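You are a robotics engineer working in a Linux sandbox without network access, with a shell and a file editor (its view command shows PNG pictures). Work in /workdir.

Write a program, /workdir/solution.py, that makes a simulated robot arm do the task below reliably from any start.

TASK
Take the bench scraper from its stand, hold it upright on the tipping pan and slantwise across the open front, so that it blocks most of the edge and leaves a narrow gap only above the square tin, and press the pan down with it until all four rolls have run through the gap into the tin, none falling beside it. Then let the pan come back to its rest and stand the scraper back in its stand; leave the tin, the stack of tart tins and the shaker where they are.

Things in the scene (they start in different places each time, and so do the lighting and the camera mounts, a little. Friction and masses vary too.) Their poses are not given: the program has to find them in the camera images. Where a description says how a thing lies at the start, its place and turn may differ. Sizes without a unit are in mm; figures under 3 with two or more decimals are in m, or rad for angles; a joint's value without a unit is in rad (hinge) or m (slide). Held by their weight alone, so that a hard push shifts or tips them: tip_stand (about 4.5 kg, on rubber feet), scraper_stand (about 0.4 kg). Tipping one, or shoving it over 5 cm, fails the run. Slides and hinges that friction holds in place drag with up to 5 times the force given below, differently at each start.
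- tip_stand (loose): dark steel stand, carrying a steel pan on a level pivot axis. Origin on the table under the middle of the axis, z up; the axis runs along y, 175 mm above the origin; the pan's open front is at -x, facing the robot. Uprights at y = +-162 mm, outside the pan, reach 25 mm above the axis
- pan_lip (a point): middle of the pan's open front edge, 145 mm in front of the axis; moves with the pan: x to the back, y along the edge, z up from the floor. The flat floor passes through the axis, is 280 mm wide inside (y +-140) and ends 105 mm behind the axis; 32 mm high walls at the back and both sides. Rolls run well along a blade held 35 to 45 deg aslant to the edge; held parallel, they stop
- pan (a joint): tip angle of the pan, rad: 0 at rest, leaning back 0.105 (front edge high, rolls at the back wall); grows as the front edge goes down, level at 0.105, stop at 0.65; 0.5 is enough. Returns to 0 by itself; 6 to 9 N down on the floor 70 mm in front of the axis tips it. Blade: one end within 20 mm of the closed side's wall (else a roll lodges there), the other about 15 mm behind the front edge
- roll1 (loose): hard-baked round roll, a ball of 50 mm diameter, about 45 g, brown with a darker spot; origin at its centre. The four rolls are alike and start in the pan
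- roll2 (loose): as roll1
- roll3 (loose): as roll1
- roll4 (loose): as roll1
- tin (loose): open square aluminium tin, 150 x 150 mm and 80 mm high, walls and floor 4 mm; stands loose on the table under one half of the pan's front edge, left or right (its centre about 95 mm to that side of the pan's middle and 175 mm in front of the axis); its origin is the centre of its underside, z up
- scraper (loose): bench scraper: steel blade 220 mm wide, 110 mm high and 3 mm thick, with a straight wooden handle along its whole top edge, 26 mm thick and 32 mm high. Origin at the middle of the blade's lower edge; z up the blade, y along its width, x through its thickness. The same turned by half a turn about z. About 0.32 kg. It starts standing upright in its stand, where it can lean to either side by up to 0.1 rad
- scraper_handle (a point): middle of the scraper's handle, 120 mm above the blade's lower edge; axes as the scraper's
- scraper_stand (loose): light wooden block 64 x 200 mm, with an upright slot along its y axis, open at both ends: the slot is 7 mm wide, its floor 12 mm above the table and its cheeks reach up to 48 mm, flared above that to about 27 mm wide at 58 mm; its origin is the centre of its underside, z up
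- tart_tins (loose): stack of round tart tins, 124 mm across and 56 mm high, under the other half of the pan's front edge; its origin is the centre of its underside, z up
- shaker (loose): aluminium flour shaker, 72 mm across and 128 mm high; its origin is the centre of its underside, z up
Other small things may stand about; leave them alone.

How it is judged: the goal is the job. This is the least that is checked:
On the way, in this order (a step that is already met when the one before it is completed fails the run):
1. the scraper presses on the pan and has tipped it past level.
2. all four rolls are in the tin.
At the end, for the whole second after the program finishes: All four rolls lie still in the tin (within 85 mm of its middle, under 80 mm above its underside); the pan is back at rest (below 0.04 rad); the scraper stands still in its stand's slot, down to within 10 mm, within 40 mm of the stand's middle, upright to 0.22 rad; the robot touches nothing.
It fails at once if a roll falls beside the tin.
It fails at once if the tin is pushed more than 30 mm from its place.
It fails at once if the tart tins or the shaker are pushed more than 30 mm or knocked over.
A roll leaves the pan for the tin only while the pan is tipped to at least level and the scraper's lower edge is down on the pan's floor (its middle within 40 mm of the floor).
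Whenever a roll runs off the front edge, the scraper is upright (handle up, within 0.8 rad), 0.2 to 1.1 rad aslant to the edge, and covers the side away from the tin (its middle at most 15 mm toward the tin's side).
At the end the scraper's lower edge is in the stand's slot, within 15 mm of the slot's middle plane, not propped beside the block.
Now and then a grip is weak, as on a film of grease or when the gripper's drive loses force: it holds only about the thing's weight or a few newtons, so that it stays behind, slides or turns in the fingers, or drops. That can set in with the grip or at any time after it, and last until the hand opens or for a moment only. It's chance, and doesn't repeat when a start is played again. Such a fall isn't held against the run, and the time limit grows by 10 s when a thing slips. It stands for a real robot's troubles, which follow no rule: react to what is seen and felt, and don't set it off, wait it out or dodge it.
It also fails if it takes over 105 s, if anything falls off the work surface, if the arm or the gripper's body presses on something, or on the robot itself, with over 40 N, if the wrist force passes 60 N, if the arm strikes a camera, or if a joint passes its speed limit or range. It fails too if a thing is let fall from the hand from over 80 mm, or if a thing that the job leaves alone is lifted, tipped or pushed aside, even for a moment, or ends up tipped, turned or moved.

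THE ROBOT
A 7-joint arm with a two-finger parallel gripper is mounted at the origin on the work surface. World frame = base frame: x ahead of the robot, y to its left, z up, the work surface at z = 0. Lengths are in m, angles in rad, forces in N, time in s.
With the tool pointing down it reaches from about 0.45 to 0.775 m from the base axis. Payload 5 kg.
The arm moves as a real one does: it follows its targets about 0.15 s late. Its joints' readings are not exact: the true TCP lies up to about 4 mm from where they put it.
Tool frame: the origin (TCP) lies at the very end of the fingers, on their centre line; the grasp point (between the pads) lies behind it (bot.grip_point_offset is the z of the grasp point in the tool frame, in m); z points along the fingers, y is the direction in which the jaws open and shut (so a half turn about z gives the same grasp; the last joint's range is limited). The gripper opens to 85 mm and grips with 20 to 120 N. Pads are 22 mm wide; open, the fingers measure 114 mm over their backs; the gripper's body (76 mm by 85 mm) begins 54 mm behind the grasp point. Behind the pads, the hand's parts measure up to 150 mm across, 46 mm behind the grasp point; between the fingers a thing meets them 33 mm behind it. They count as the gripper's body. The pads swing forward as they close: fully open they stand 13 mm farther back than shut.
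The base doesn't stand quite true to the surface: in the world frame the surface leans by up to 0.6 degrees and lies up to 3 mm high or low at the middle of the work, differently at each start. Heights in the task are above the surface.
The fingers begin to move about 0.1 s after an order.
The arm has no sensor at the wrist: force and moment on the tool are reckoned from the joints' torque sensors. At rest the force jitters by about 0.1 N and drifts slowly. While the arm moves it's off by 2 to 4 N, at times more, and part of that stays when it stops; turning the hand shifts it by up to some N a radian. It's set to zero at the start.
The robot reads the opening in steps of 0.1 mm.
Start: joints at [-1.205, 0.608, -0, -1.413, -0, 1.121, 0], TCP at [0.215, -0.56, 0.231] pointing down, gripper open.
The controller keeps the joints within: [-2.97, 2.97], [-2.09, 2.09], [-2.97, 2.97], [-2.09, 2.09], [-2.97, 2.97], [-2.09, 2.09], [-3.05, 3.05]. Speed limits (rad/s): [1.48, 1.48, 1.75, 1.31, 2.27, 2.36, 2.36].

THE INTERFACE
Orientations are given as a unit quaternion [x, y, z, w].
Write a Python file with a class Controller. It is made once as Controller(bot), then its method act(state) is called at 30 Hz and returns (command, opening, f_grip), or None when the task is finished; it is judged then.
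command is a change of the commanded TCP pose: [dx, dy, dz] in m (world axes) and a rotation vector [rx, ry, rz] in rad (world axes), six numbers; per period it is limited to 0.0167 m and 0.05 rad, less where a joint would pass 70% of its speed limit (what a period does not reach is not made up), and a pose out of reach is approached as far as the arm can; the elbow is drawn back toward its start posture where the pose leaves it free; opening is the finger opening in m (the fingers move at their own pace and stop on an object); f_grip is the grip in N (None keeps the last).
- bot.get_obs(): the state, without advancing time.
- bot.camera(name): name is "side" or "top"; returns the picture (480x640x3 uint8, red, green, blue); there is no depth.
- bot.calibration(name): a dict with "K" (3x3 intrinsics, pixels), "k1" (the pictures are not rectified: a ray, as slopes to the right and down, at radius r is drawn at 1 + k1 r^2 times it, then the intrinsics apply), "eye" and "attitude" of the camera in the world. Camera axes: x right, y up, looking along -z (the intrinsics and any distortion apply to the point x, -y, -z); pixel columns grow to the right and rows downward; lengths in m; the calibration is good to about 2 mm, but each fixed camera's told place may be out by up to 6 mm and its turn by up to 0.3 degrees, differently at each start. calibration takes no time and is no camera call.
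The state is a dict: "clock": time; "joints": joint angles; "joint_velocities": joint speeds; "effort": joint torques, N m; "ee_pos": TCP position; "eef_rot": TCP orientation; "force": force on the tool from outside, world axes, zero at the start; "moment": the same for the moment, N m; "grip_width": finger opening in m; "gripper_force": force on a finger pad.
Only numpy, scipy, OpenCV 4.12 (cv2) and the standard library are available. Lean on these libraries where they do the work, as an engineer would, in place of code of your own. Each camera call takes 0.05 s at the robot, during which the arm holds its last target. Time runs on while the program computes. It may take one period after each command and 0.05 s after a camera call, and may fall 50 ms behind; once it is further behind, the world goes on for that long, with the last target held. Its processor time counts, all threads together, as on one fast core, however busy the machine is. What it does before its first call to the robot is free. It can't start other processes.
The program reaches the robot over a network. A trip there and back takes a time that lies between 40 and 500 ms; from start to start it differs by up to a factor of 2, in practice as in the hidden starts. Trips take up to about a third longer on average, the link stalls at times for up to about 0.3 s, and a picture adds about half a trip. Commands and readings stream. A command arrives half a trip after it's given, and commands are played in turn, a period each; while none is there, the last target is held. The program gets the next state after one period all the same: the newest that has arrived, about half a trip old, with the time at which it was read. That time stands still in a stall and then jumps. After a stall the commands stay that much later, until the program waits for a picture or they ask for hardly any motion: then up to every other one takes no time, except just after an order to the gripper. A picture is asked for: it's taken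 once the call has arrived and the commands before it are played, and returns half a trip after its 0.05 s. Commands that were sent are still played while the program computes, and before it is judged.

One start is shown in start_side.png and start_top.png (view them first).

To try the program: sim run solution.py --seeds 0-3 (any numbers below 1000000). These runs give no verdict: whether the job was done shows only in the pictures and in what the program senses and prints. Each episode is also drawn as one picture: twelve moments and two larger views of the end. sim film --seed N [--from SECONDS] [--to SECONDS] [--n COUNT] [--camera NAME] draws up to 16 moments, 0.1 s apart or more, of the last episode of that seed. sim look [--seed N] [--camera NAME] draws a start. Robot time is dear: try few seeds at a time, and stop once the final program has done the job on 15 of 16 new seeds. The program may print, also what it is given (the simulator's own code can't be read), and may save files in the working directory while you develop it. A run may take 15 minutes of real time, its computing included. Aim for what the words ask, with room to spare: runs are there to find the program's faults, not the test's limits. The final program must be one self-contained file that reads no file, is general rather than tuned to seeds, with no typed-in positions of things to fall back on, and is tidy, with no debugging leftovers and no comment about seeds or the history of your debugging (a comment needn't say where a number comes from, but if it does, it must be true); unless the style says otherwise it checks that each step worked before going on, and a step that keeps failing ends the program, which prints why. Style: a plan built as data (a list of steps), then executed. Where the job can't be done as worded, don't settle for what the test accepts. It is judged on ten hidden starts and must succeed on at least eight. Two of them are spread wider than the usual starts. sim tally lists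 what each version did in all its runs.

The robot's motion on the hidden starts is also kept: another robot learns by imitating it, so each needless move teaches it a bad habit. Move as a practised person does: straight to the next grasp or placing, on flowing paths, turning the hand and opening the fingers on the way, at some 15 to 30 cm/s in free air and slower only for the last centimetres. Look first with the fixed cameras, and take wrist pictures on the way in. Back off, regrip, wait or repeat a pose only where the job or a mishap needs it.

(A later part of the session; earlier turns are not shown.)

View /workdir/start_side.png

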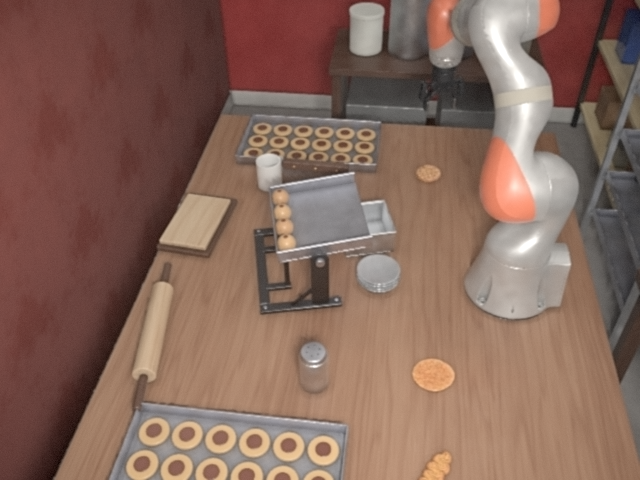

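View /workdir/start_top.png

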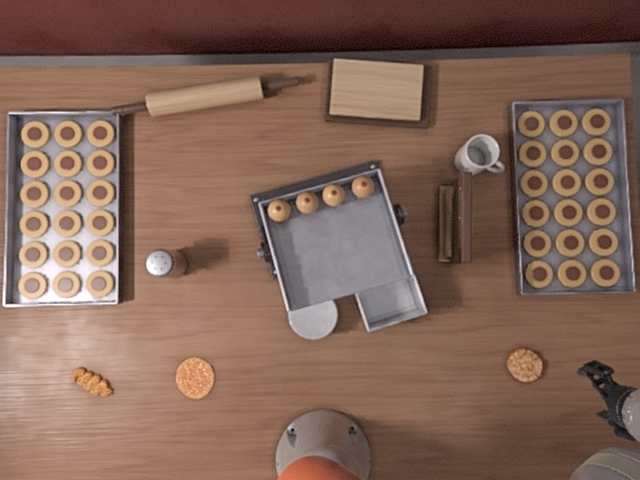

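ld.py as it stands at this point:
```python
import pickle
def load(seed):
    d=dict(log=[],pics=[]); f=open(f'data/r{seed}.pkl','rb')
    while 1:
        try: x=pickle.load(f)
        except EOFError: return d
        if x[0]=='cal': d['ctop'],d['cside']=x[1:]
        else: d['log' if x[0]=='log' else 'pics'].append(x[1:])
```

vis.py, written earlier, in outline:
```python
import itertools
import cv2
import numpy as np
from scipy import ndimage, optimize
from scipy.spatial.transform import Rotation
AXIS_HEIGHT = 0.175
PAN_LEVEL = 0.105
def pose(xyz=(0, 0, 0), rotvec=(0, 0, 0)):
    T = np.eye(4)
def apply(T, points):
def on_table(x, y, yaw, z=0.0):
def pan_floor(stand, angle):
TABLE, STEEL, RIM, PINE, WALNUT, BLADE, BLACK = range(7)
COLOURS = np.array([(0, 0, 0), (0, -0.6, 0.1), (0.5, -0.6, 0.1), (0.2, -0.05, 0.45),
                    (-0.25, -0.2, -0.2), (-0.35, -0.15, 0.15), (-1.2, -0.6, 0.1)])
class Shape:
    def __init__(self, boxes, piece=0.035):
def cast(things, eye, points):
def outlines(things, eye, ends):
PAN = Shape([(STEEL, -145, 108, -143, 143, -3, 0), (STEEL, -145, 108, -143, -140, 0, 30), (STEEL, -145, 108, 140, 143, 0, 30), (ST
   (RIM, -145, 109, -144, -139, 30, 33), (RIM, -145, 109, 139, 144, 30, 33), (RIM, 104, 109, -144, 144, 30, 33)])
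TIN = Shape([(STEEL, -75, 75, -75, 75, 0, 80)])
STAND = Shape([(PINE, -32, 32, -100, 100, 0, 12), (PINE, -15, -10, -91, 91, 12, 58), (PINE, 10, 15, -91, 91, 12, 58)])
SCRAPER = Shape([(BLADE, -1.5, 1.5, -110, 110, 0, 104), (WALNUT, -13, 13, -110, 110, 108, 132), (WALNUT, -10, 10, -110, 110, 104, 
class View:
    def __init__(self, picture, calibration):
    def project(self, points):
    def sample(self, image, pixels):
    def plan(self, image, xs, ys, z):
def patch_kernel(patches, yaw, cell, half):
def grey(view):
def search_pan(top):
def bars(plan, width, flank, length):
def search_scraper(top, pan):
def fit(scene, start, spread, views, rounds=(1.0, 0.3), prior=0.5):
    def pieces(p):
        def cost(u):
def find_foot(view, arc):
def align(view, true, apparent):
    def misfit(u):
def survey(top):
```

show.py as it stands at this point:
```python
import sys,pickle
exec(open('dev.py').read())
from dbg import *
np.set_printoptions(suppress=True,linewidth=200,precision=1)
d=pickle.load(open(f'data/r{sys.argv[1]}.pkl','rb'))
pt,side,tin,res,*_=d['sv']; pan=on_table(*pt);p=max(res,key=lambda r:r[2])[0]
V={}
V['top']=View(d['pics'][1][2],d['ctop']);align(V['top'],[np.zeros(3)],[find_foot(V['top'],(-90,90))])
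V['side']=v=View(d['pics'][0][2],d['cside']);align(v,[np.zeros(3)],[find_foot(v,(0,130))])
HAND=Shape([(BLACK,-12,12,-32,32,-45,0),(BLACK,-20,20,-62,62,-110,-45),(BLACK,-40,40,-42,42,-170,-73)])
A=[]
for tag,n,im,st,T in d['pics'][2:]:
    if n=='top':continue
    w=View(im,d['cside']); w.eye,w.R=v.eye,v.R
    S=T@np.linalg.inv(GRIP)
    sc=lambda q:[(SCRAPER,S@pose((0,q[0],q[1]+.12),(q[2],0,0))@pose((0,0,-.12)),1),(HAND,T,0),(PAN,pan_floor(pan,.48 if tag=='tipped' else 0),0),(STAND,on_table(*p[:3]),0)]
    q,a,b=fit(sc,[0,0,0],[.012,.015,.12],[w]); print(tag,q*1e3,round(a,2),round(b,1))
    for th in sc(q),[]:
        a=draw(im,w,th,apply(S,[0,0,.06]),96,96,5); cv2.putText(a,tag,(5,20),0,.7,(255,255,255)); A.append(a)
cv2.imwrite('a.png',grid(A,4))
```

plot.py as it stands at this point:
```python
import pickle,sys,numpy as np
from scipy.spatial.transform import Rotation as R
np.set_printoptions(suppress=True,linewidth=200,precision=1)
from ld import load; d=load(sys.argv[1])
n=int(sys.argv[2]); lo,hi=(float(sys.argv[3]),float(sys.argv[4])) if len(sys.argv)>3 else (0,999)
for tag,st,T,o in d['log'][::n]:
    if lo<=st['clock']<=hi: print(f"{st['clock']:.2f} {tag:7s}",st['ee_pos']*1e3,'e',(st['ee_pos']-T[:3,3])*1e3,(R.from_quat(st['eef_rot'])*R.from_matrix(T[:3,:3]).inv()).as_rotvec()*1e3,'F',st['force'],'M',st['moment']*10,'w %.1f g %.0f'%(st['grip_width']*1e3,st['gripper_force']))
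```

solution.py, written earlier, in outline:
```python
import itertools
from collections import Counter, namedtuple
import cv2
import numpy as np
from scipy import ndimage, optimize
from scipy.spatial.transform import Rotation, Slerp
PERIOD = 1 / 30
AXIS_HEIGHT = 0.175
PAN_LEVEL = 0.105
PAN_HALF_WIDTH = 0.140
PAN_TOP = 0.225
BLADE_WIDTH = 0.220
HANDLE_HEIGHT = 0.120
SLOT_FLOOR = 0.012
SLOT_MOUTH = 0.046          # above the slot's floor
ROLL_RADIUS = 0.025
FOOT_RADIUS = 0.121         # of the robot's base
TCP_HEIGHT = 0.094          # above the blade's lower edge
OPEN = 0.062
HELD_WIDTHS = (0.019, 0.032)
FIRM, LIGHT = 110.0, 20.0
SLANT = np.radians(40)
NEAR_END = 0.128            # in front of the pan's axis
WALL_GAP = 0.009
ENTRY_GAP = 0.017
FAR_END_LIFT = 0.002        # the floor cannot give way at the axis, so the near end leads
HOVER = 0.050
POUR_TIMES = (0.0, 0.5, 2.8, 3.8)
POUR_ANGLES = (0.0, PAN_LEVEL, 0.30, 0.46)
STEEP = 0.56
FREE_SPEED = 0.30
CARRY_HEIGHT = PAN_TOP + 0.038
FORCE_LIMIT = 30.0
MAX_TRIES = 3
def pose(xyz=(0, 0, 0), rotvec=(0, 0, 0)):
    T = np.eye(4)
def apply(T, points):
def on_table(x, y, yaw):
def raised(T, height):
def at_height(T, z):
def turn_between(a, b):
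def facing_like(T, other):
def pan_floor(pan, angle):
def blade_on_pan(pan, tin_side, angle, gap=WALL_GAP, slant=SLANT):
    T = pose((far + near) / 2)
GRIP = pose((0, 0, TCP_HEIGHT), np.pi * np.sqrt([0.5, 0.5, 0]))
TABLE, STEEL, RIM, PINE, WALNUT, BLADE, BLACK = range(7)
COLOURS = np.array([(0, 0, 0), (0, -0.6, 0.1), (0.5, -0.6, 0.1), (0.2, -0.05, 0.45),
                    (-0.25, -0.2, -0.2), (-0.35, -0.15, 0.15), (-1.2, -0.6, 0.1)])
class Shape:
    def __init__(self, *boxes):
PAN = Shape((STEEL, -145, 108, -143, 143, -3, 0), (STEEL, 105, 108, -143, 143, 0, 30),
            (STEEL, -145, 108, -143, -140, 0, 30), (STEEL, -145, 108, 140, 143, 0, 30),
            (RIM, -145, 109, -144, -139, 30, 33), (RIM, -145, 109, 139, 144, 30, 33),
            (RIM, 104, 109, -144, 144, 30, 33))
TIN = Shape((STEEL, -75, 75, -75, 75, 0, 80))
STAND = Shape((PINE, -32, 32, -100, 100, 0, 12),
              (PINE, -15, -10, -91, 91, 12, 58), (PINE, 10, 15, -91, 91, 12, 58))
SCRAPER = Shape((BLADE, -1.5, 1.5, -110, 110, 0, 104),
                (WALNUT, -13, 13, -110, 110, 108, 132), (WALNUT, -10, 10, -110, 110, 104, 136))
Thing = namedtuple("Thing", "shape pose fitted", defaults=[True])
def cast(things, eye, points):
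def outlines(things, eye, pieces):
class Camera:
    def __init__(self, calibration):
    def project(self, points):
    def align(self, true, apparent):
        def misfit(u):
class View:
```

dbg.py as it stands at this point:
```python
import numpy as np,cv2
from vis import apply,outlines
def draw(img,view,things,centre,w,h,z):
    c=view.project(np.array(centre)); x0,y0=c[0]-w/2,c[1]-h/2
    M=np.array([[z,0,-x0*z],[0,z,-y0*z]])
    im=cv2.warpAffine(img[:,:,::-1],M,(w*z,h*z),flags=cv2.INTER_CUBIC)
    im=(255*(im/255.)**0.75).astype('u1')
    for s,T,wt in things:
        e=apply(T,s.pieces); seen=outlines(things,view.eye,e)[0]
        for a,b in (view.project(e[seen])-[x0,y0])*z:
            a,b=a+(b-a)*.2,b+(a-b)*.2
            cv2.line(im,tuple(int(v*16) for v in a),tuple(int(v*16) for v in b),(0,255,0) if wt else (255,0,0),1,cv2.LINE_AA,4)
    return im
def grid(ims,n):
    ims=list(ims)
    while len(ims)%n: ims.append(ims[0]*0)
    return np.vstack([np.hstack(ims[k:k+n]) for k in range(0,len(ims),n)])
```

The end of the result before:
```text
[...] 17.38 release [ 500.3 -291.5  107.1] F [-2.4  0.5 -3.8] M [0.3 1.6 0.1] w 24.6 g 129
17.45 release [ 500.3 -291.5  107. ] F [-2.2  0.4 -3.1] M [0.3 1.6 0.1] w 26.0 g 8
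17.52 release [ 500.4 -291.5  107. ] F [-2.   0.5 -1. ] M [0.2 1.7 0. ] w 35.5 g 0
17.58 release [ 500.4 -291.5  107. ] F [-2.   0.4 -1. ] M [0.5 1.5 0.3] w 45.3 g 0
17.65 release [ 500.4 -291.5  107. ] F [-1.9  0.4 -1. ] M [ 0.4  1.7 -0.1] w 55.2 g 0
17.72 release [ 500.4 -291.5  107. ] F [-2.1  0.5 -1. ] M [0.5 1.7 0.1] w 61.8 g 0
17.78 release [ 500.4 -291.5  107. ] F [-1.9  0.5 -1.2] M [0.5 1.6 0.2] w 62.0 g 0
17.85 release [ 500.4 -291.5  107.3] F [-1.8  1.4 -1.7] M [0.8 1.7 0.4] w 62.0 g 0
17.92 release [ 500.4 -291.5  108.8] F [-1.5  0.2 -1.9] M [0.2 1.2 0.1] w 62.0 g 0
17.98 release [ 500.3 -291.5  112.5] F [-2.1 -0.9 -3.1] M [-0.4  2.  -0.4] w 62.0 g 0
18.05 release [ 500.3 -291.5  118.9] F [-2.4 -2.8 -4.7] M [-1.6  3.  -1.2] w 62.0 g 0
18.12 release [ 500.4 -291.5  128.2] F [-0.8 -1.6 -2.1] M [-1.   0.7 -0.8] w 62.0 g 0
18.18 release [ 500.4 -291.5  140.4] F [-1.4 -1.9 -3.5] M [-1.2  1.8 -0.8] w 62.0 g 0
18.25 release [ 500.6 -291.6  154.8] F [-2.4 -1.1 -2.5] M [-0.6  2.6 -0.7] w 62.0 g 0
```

```bash
cd /workdir; cat > show.py <<'E'
import sys
exec(open('solution.py').read())
from ld import load
from dbg import draw,grid
A=[]
for seed in sys.argv[1:]:
  d=load(seed)
  C={n:Camera(d['c'+n]) for n in('top','side')}
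  for tag,n,im,st,T,k in d['pics']:
    if tag=='survey':
        v=View(im,C[n]); C[n].align([np.zeros(3)],[find_foot(v,*((-90,90) if n=='top' else (0,130)))]); continue
    S=T@np.linalg.inv(k['grip']) if tag!='release' else k['scraper']
    th=[Thing(SCRAPER,S),Thing(PAN,pan_floor(k['pan'],.46 if tag=='pour' else 0),0),Thing(STAND,k['stand'],0)]
    a=draw(im,C[n],th,apply(S,[0,0,.06]),128,128,3); cv2.putText(a,seed+tag,(5,20),0,.7,(255,255,255)); A.append(a)
cv2.imwrite('a.png',grid(A,5))
E
sed -i 's/from vis import/from solution import/' dbg.py; python3 show.py 2 3 5; sim film --seed 5 --from 7.6 --to 10.2 --n 12 --camera side;  python3 plot.py 5 1 7.75 8.2| sed 's/ e .*F/ F/'; python3 plot.py 5 1 9.5 10| sed 's/ e .*F/ F/';python3 plot.py 5 3 3 5| sed 's/ e .*F/ F/'
```

View /workdir/a.png

```text
picture: /workdir/pics/part_2_5.png
7.76 pour    [559.7  75.  289.6] F [ 0.2 -5.3 -1.5] M [-15.    1.9  11.4] w 24.9 g 108
7.79 pour    [559.7  75.6 287.7] F [-1.4 -4.1 -2.4] M [-11.2   4.1   8.9] w 24.9 g 108
7.83 pour    [559.7  76.3 285.8] F [-0.  -4.8 -4.4] M [-14.2  -3.9  10.3] w 24.9 g 108
7.86 pour    [559.7  76.9 283.9] F [ 0.2 -5.8 -3.7] M [-16.9  -2.9  12.5] w 24.9 g 108
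7.89 pour    [559.8  77.6 282.2] F [-0.3 -4.3 -1.9] M [-12.    2.6   9.4] w 24.9 g 108
7.92 pour    [559.8  78.2 280.5] F [-1.3 -4.6 -2.4] M [-13.2   5.4  10.4] w 24.9 g 108
7.96 pour    [559.9  78.8 279.3] F [-0.4 -6.5 15.2] M [-16.7  -0.6   8.3] w 24.9 g 110
7.99 pour    [560.1  79.1 278.5] F [-0.4 -8.  23.6] M [-17.5  -4.9   8.9] w 24.9 g 111
8.03 pour    [560.3  79.4 278. ] F [-0.6 -8.  29.7] M [-15.9  -3.7   7.8] w 24.9 g 111
8.06 pour    [560.4  79.5 277.6] F [-1.4 -9.  32.8] M [-17.7  -3.9   9. ] w 24.9 g 112
8.09 pour    [560.3  79.5 277.2] F [-2.  -8.2 35.7] M [-13.1  -0.3   6.3] w 24.9 g 112
8.12 pour    [560.2  79.3 276.9] F [-4.  -8.4 36.1] M [-12.6   2.5   5.7] w 24.9 g 112
8.16 pour    [560.   79.1 276.5] F [-2.8 -9.3 38. ] M [-14.7  -0.3   6.8] w 24.9 g 112
8.19 pour    [559.7  78.9 276.2] F [ -3.4 -10.2  38.6] M [-16.3   0.9   8. ] w 24.9 g 112
9.53 pour    [553.   71.8 266.7] F [ -5.9 -13.5  37.5] M [-16.9  -3.7  12.1] w 24.9 g 113
9.56 pour    [552.9  71.6 266.6] F [ -6.  -13.5  36.5] M [-14.3  -1.6  11.1] w 24.9 g 112
9.59 pour    [552.7  71.6 266.2] F [-4.4 -9.3 21.1] M [-14.9   2.9  10.1] w 24.9 g 110
9.62 pour    [552.4  71.5 265.8] F [-4.8 -7.9 17.5] M [-14.6   5.7   9.4] w 24.9 g 110
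9.66 pour    [552.1  71.3 265.4] F [-3.7 -8.4 19.9] M [-13.7   0.7   8.5] w 24.9 g 110
9.69 pour    [551.9  71.2 265.2] F [-3.3 -9.  20.2] M [-14.8  -0.6   9.4] w 24.9 g 110
9.72 pour    [551.8  71.1 265. ] F [-3.6 -8.4 20.7] M [-13.1   0.2   8.6] w 24.9 g 110
9.76 pour    [551.8  70.9 264.8] F [-3.3 -8.9 21. ] M [-14.8  -0.5   9.5] w 24.9 g 110
9.79 pour    [551.7  70.8 264.6] F [-2.8 -8.4 20.9] M [-13.1  -2.1   8.1] w 24.9 g 110
9.82 pour    [551.6  70.7 264.5] F [-3.6 -7.4 19.9] M [-10.6  -0.5   7.5] w 24.9 g 110
9.86 pour    [551.4  70.6 264.3] F [-2.8 -7.1 11. ] M [-15.9   4.1   8.6] w 24.9 g 112
9.89 pour    [551.2  70.5 263.9] F [-3.  -6.5  8. ] M [-16.7   5.7   9.1] w 24.8 g 116
9.93 pour    [551.   70.3 263.6] F [-1.4 -7.4  8.7] M [-19.7   0.2   9.6] w 24.8 g 117
9.96 pour    [550.9  70.2 263.3] F [-1.7 -7.6  9. ] M [-19.9  -0.2   9.8] w 24.8 g 118
9.99 pour    [550.8  70.1 263.2] F [-1.7 -7.9  8.9] M [-20.5  -0.4  10.3] w 24.8 g 118
3.09 grasp   [ 517.9 -443.2  119.9] F [-0.8 -1.8 -1. ] M [-5.7  2.   3.5] w 62.0 g 0
3.19 grasp   [ 517.8 -443.1  111.1] F [-1.1 -4.9 -0.9] M [-14.1   3.7   7.6] w 62.0 g 0
3.29 grasp   [ 517.8 -443.1  107.4] F [-2.4 -3.7 -0.2] M [-10.9   7.9   8.5] w 56.2 g 0
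3.39 grasp   [ 517.8 -443.2  106.4] F [-1.7 -3.9 -0.2] M [-11.7   5.3   7.3] w 41.3 g 0
3.49 grasp   [ 517.9 -443.2  106.1] F [-3.8  0.3  0.8] M [-14.3   5.    6.3] w 26.3 g 3
3.59 carry   [ 518.  -443.3  106.3] F [-2.2 -2.9  5.8] M [-10.8   5.2   6.7] w 24.9 g 108
3.69 carry   [ 518.  -443.3  106.3] F [-2.1 -3.   6.2] M [-10.5   5.4   6.7] w 24.9 g 108
3.79 carry   [ 517.9 -443.2  106.5] F [-1.3 -4.2 -4.4] M [-13.9   3.4   7.4] w 24.9 g 108
3.89 carry   [ 517.7 -443.1  109.2] F [-1.8 -2.6 -3.8] M [-7.2  6.3  6.2] w 24.9 g 108
3.99 carry   [ 517.7 -443.1  117.6] F [-1.  -3.4 -3.7] M [-11.    3.    5.8] w 24.9 g 108
4.09 carry   [ 517.8 -443.2  130. ] F [-0.9 -3.2 -2.9] M [-8.1  3.8  5.2] w 24.9 g 108
4.19 carry   [ 517.8 -443.2  146. ] F [-2.2 -4.  -5.1] M [-14.    5.6   8.5] w 24.9 g 108
4.29 carry   [ 517.8 -443.3  167.7] F [-1.  -4.3 -4.9] M [-14.7   2.2   6.9] w 24.9 g 108
4.39 carry   [ 518.  -443.4  194.6] F [-0.8 -3.9 -2.5] M [-11.    3.3   6.1] w 24.9 g 108
4.49 carry   [ 518.1 -443.5  223.5] F [-0.6 -3.4 -2.6] M [-10.2   1.8   4.9] w 24.9 g 108
4.59 carry   [ 518.3 -443.3  253. ] F [-1.1 -7.  -3. ] M [-20.6   2.8   9.4] w 24.9 g 108
4.69 carry   [ 520.  -440.2  282.2] F [-1.2 -5.2 -3. ] M [-14.2   1.5   5.4] w 24.9 g 108
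4.79 carry   [ 524.9 -431.1  309.4] F [-1.7 -6.2 -2. ] M [-15.2   2.9   6.6] w 24.9 g 108
4.89 carry   [ 533.1 -414.6  331.3] F [-1.5 -5.6 -2.7] M [-16.3   1.1   6.2] w 24.9 g 108
4.99 carry   [ 543.5 -392.1  345.7] F [-1.6 -4.9  0.5] M [-10.3   6.9   7.5] w 24.9 g 108
```

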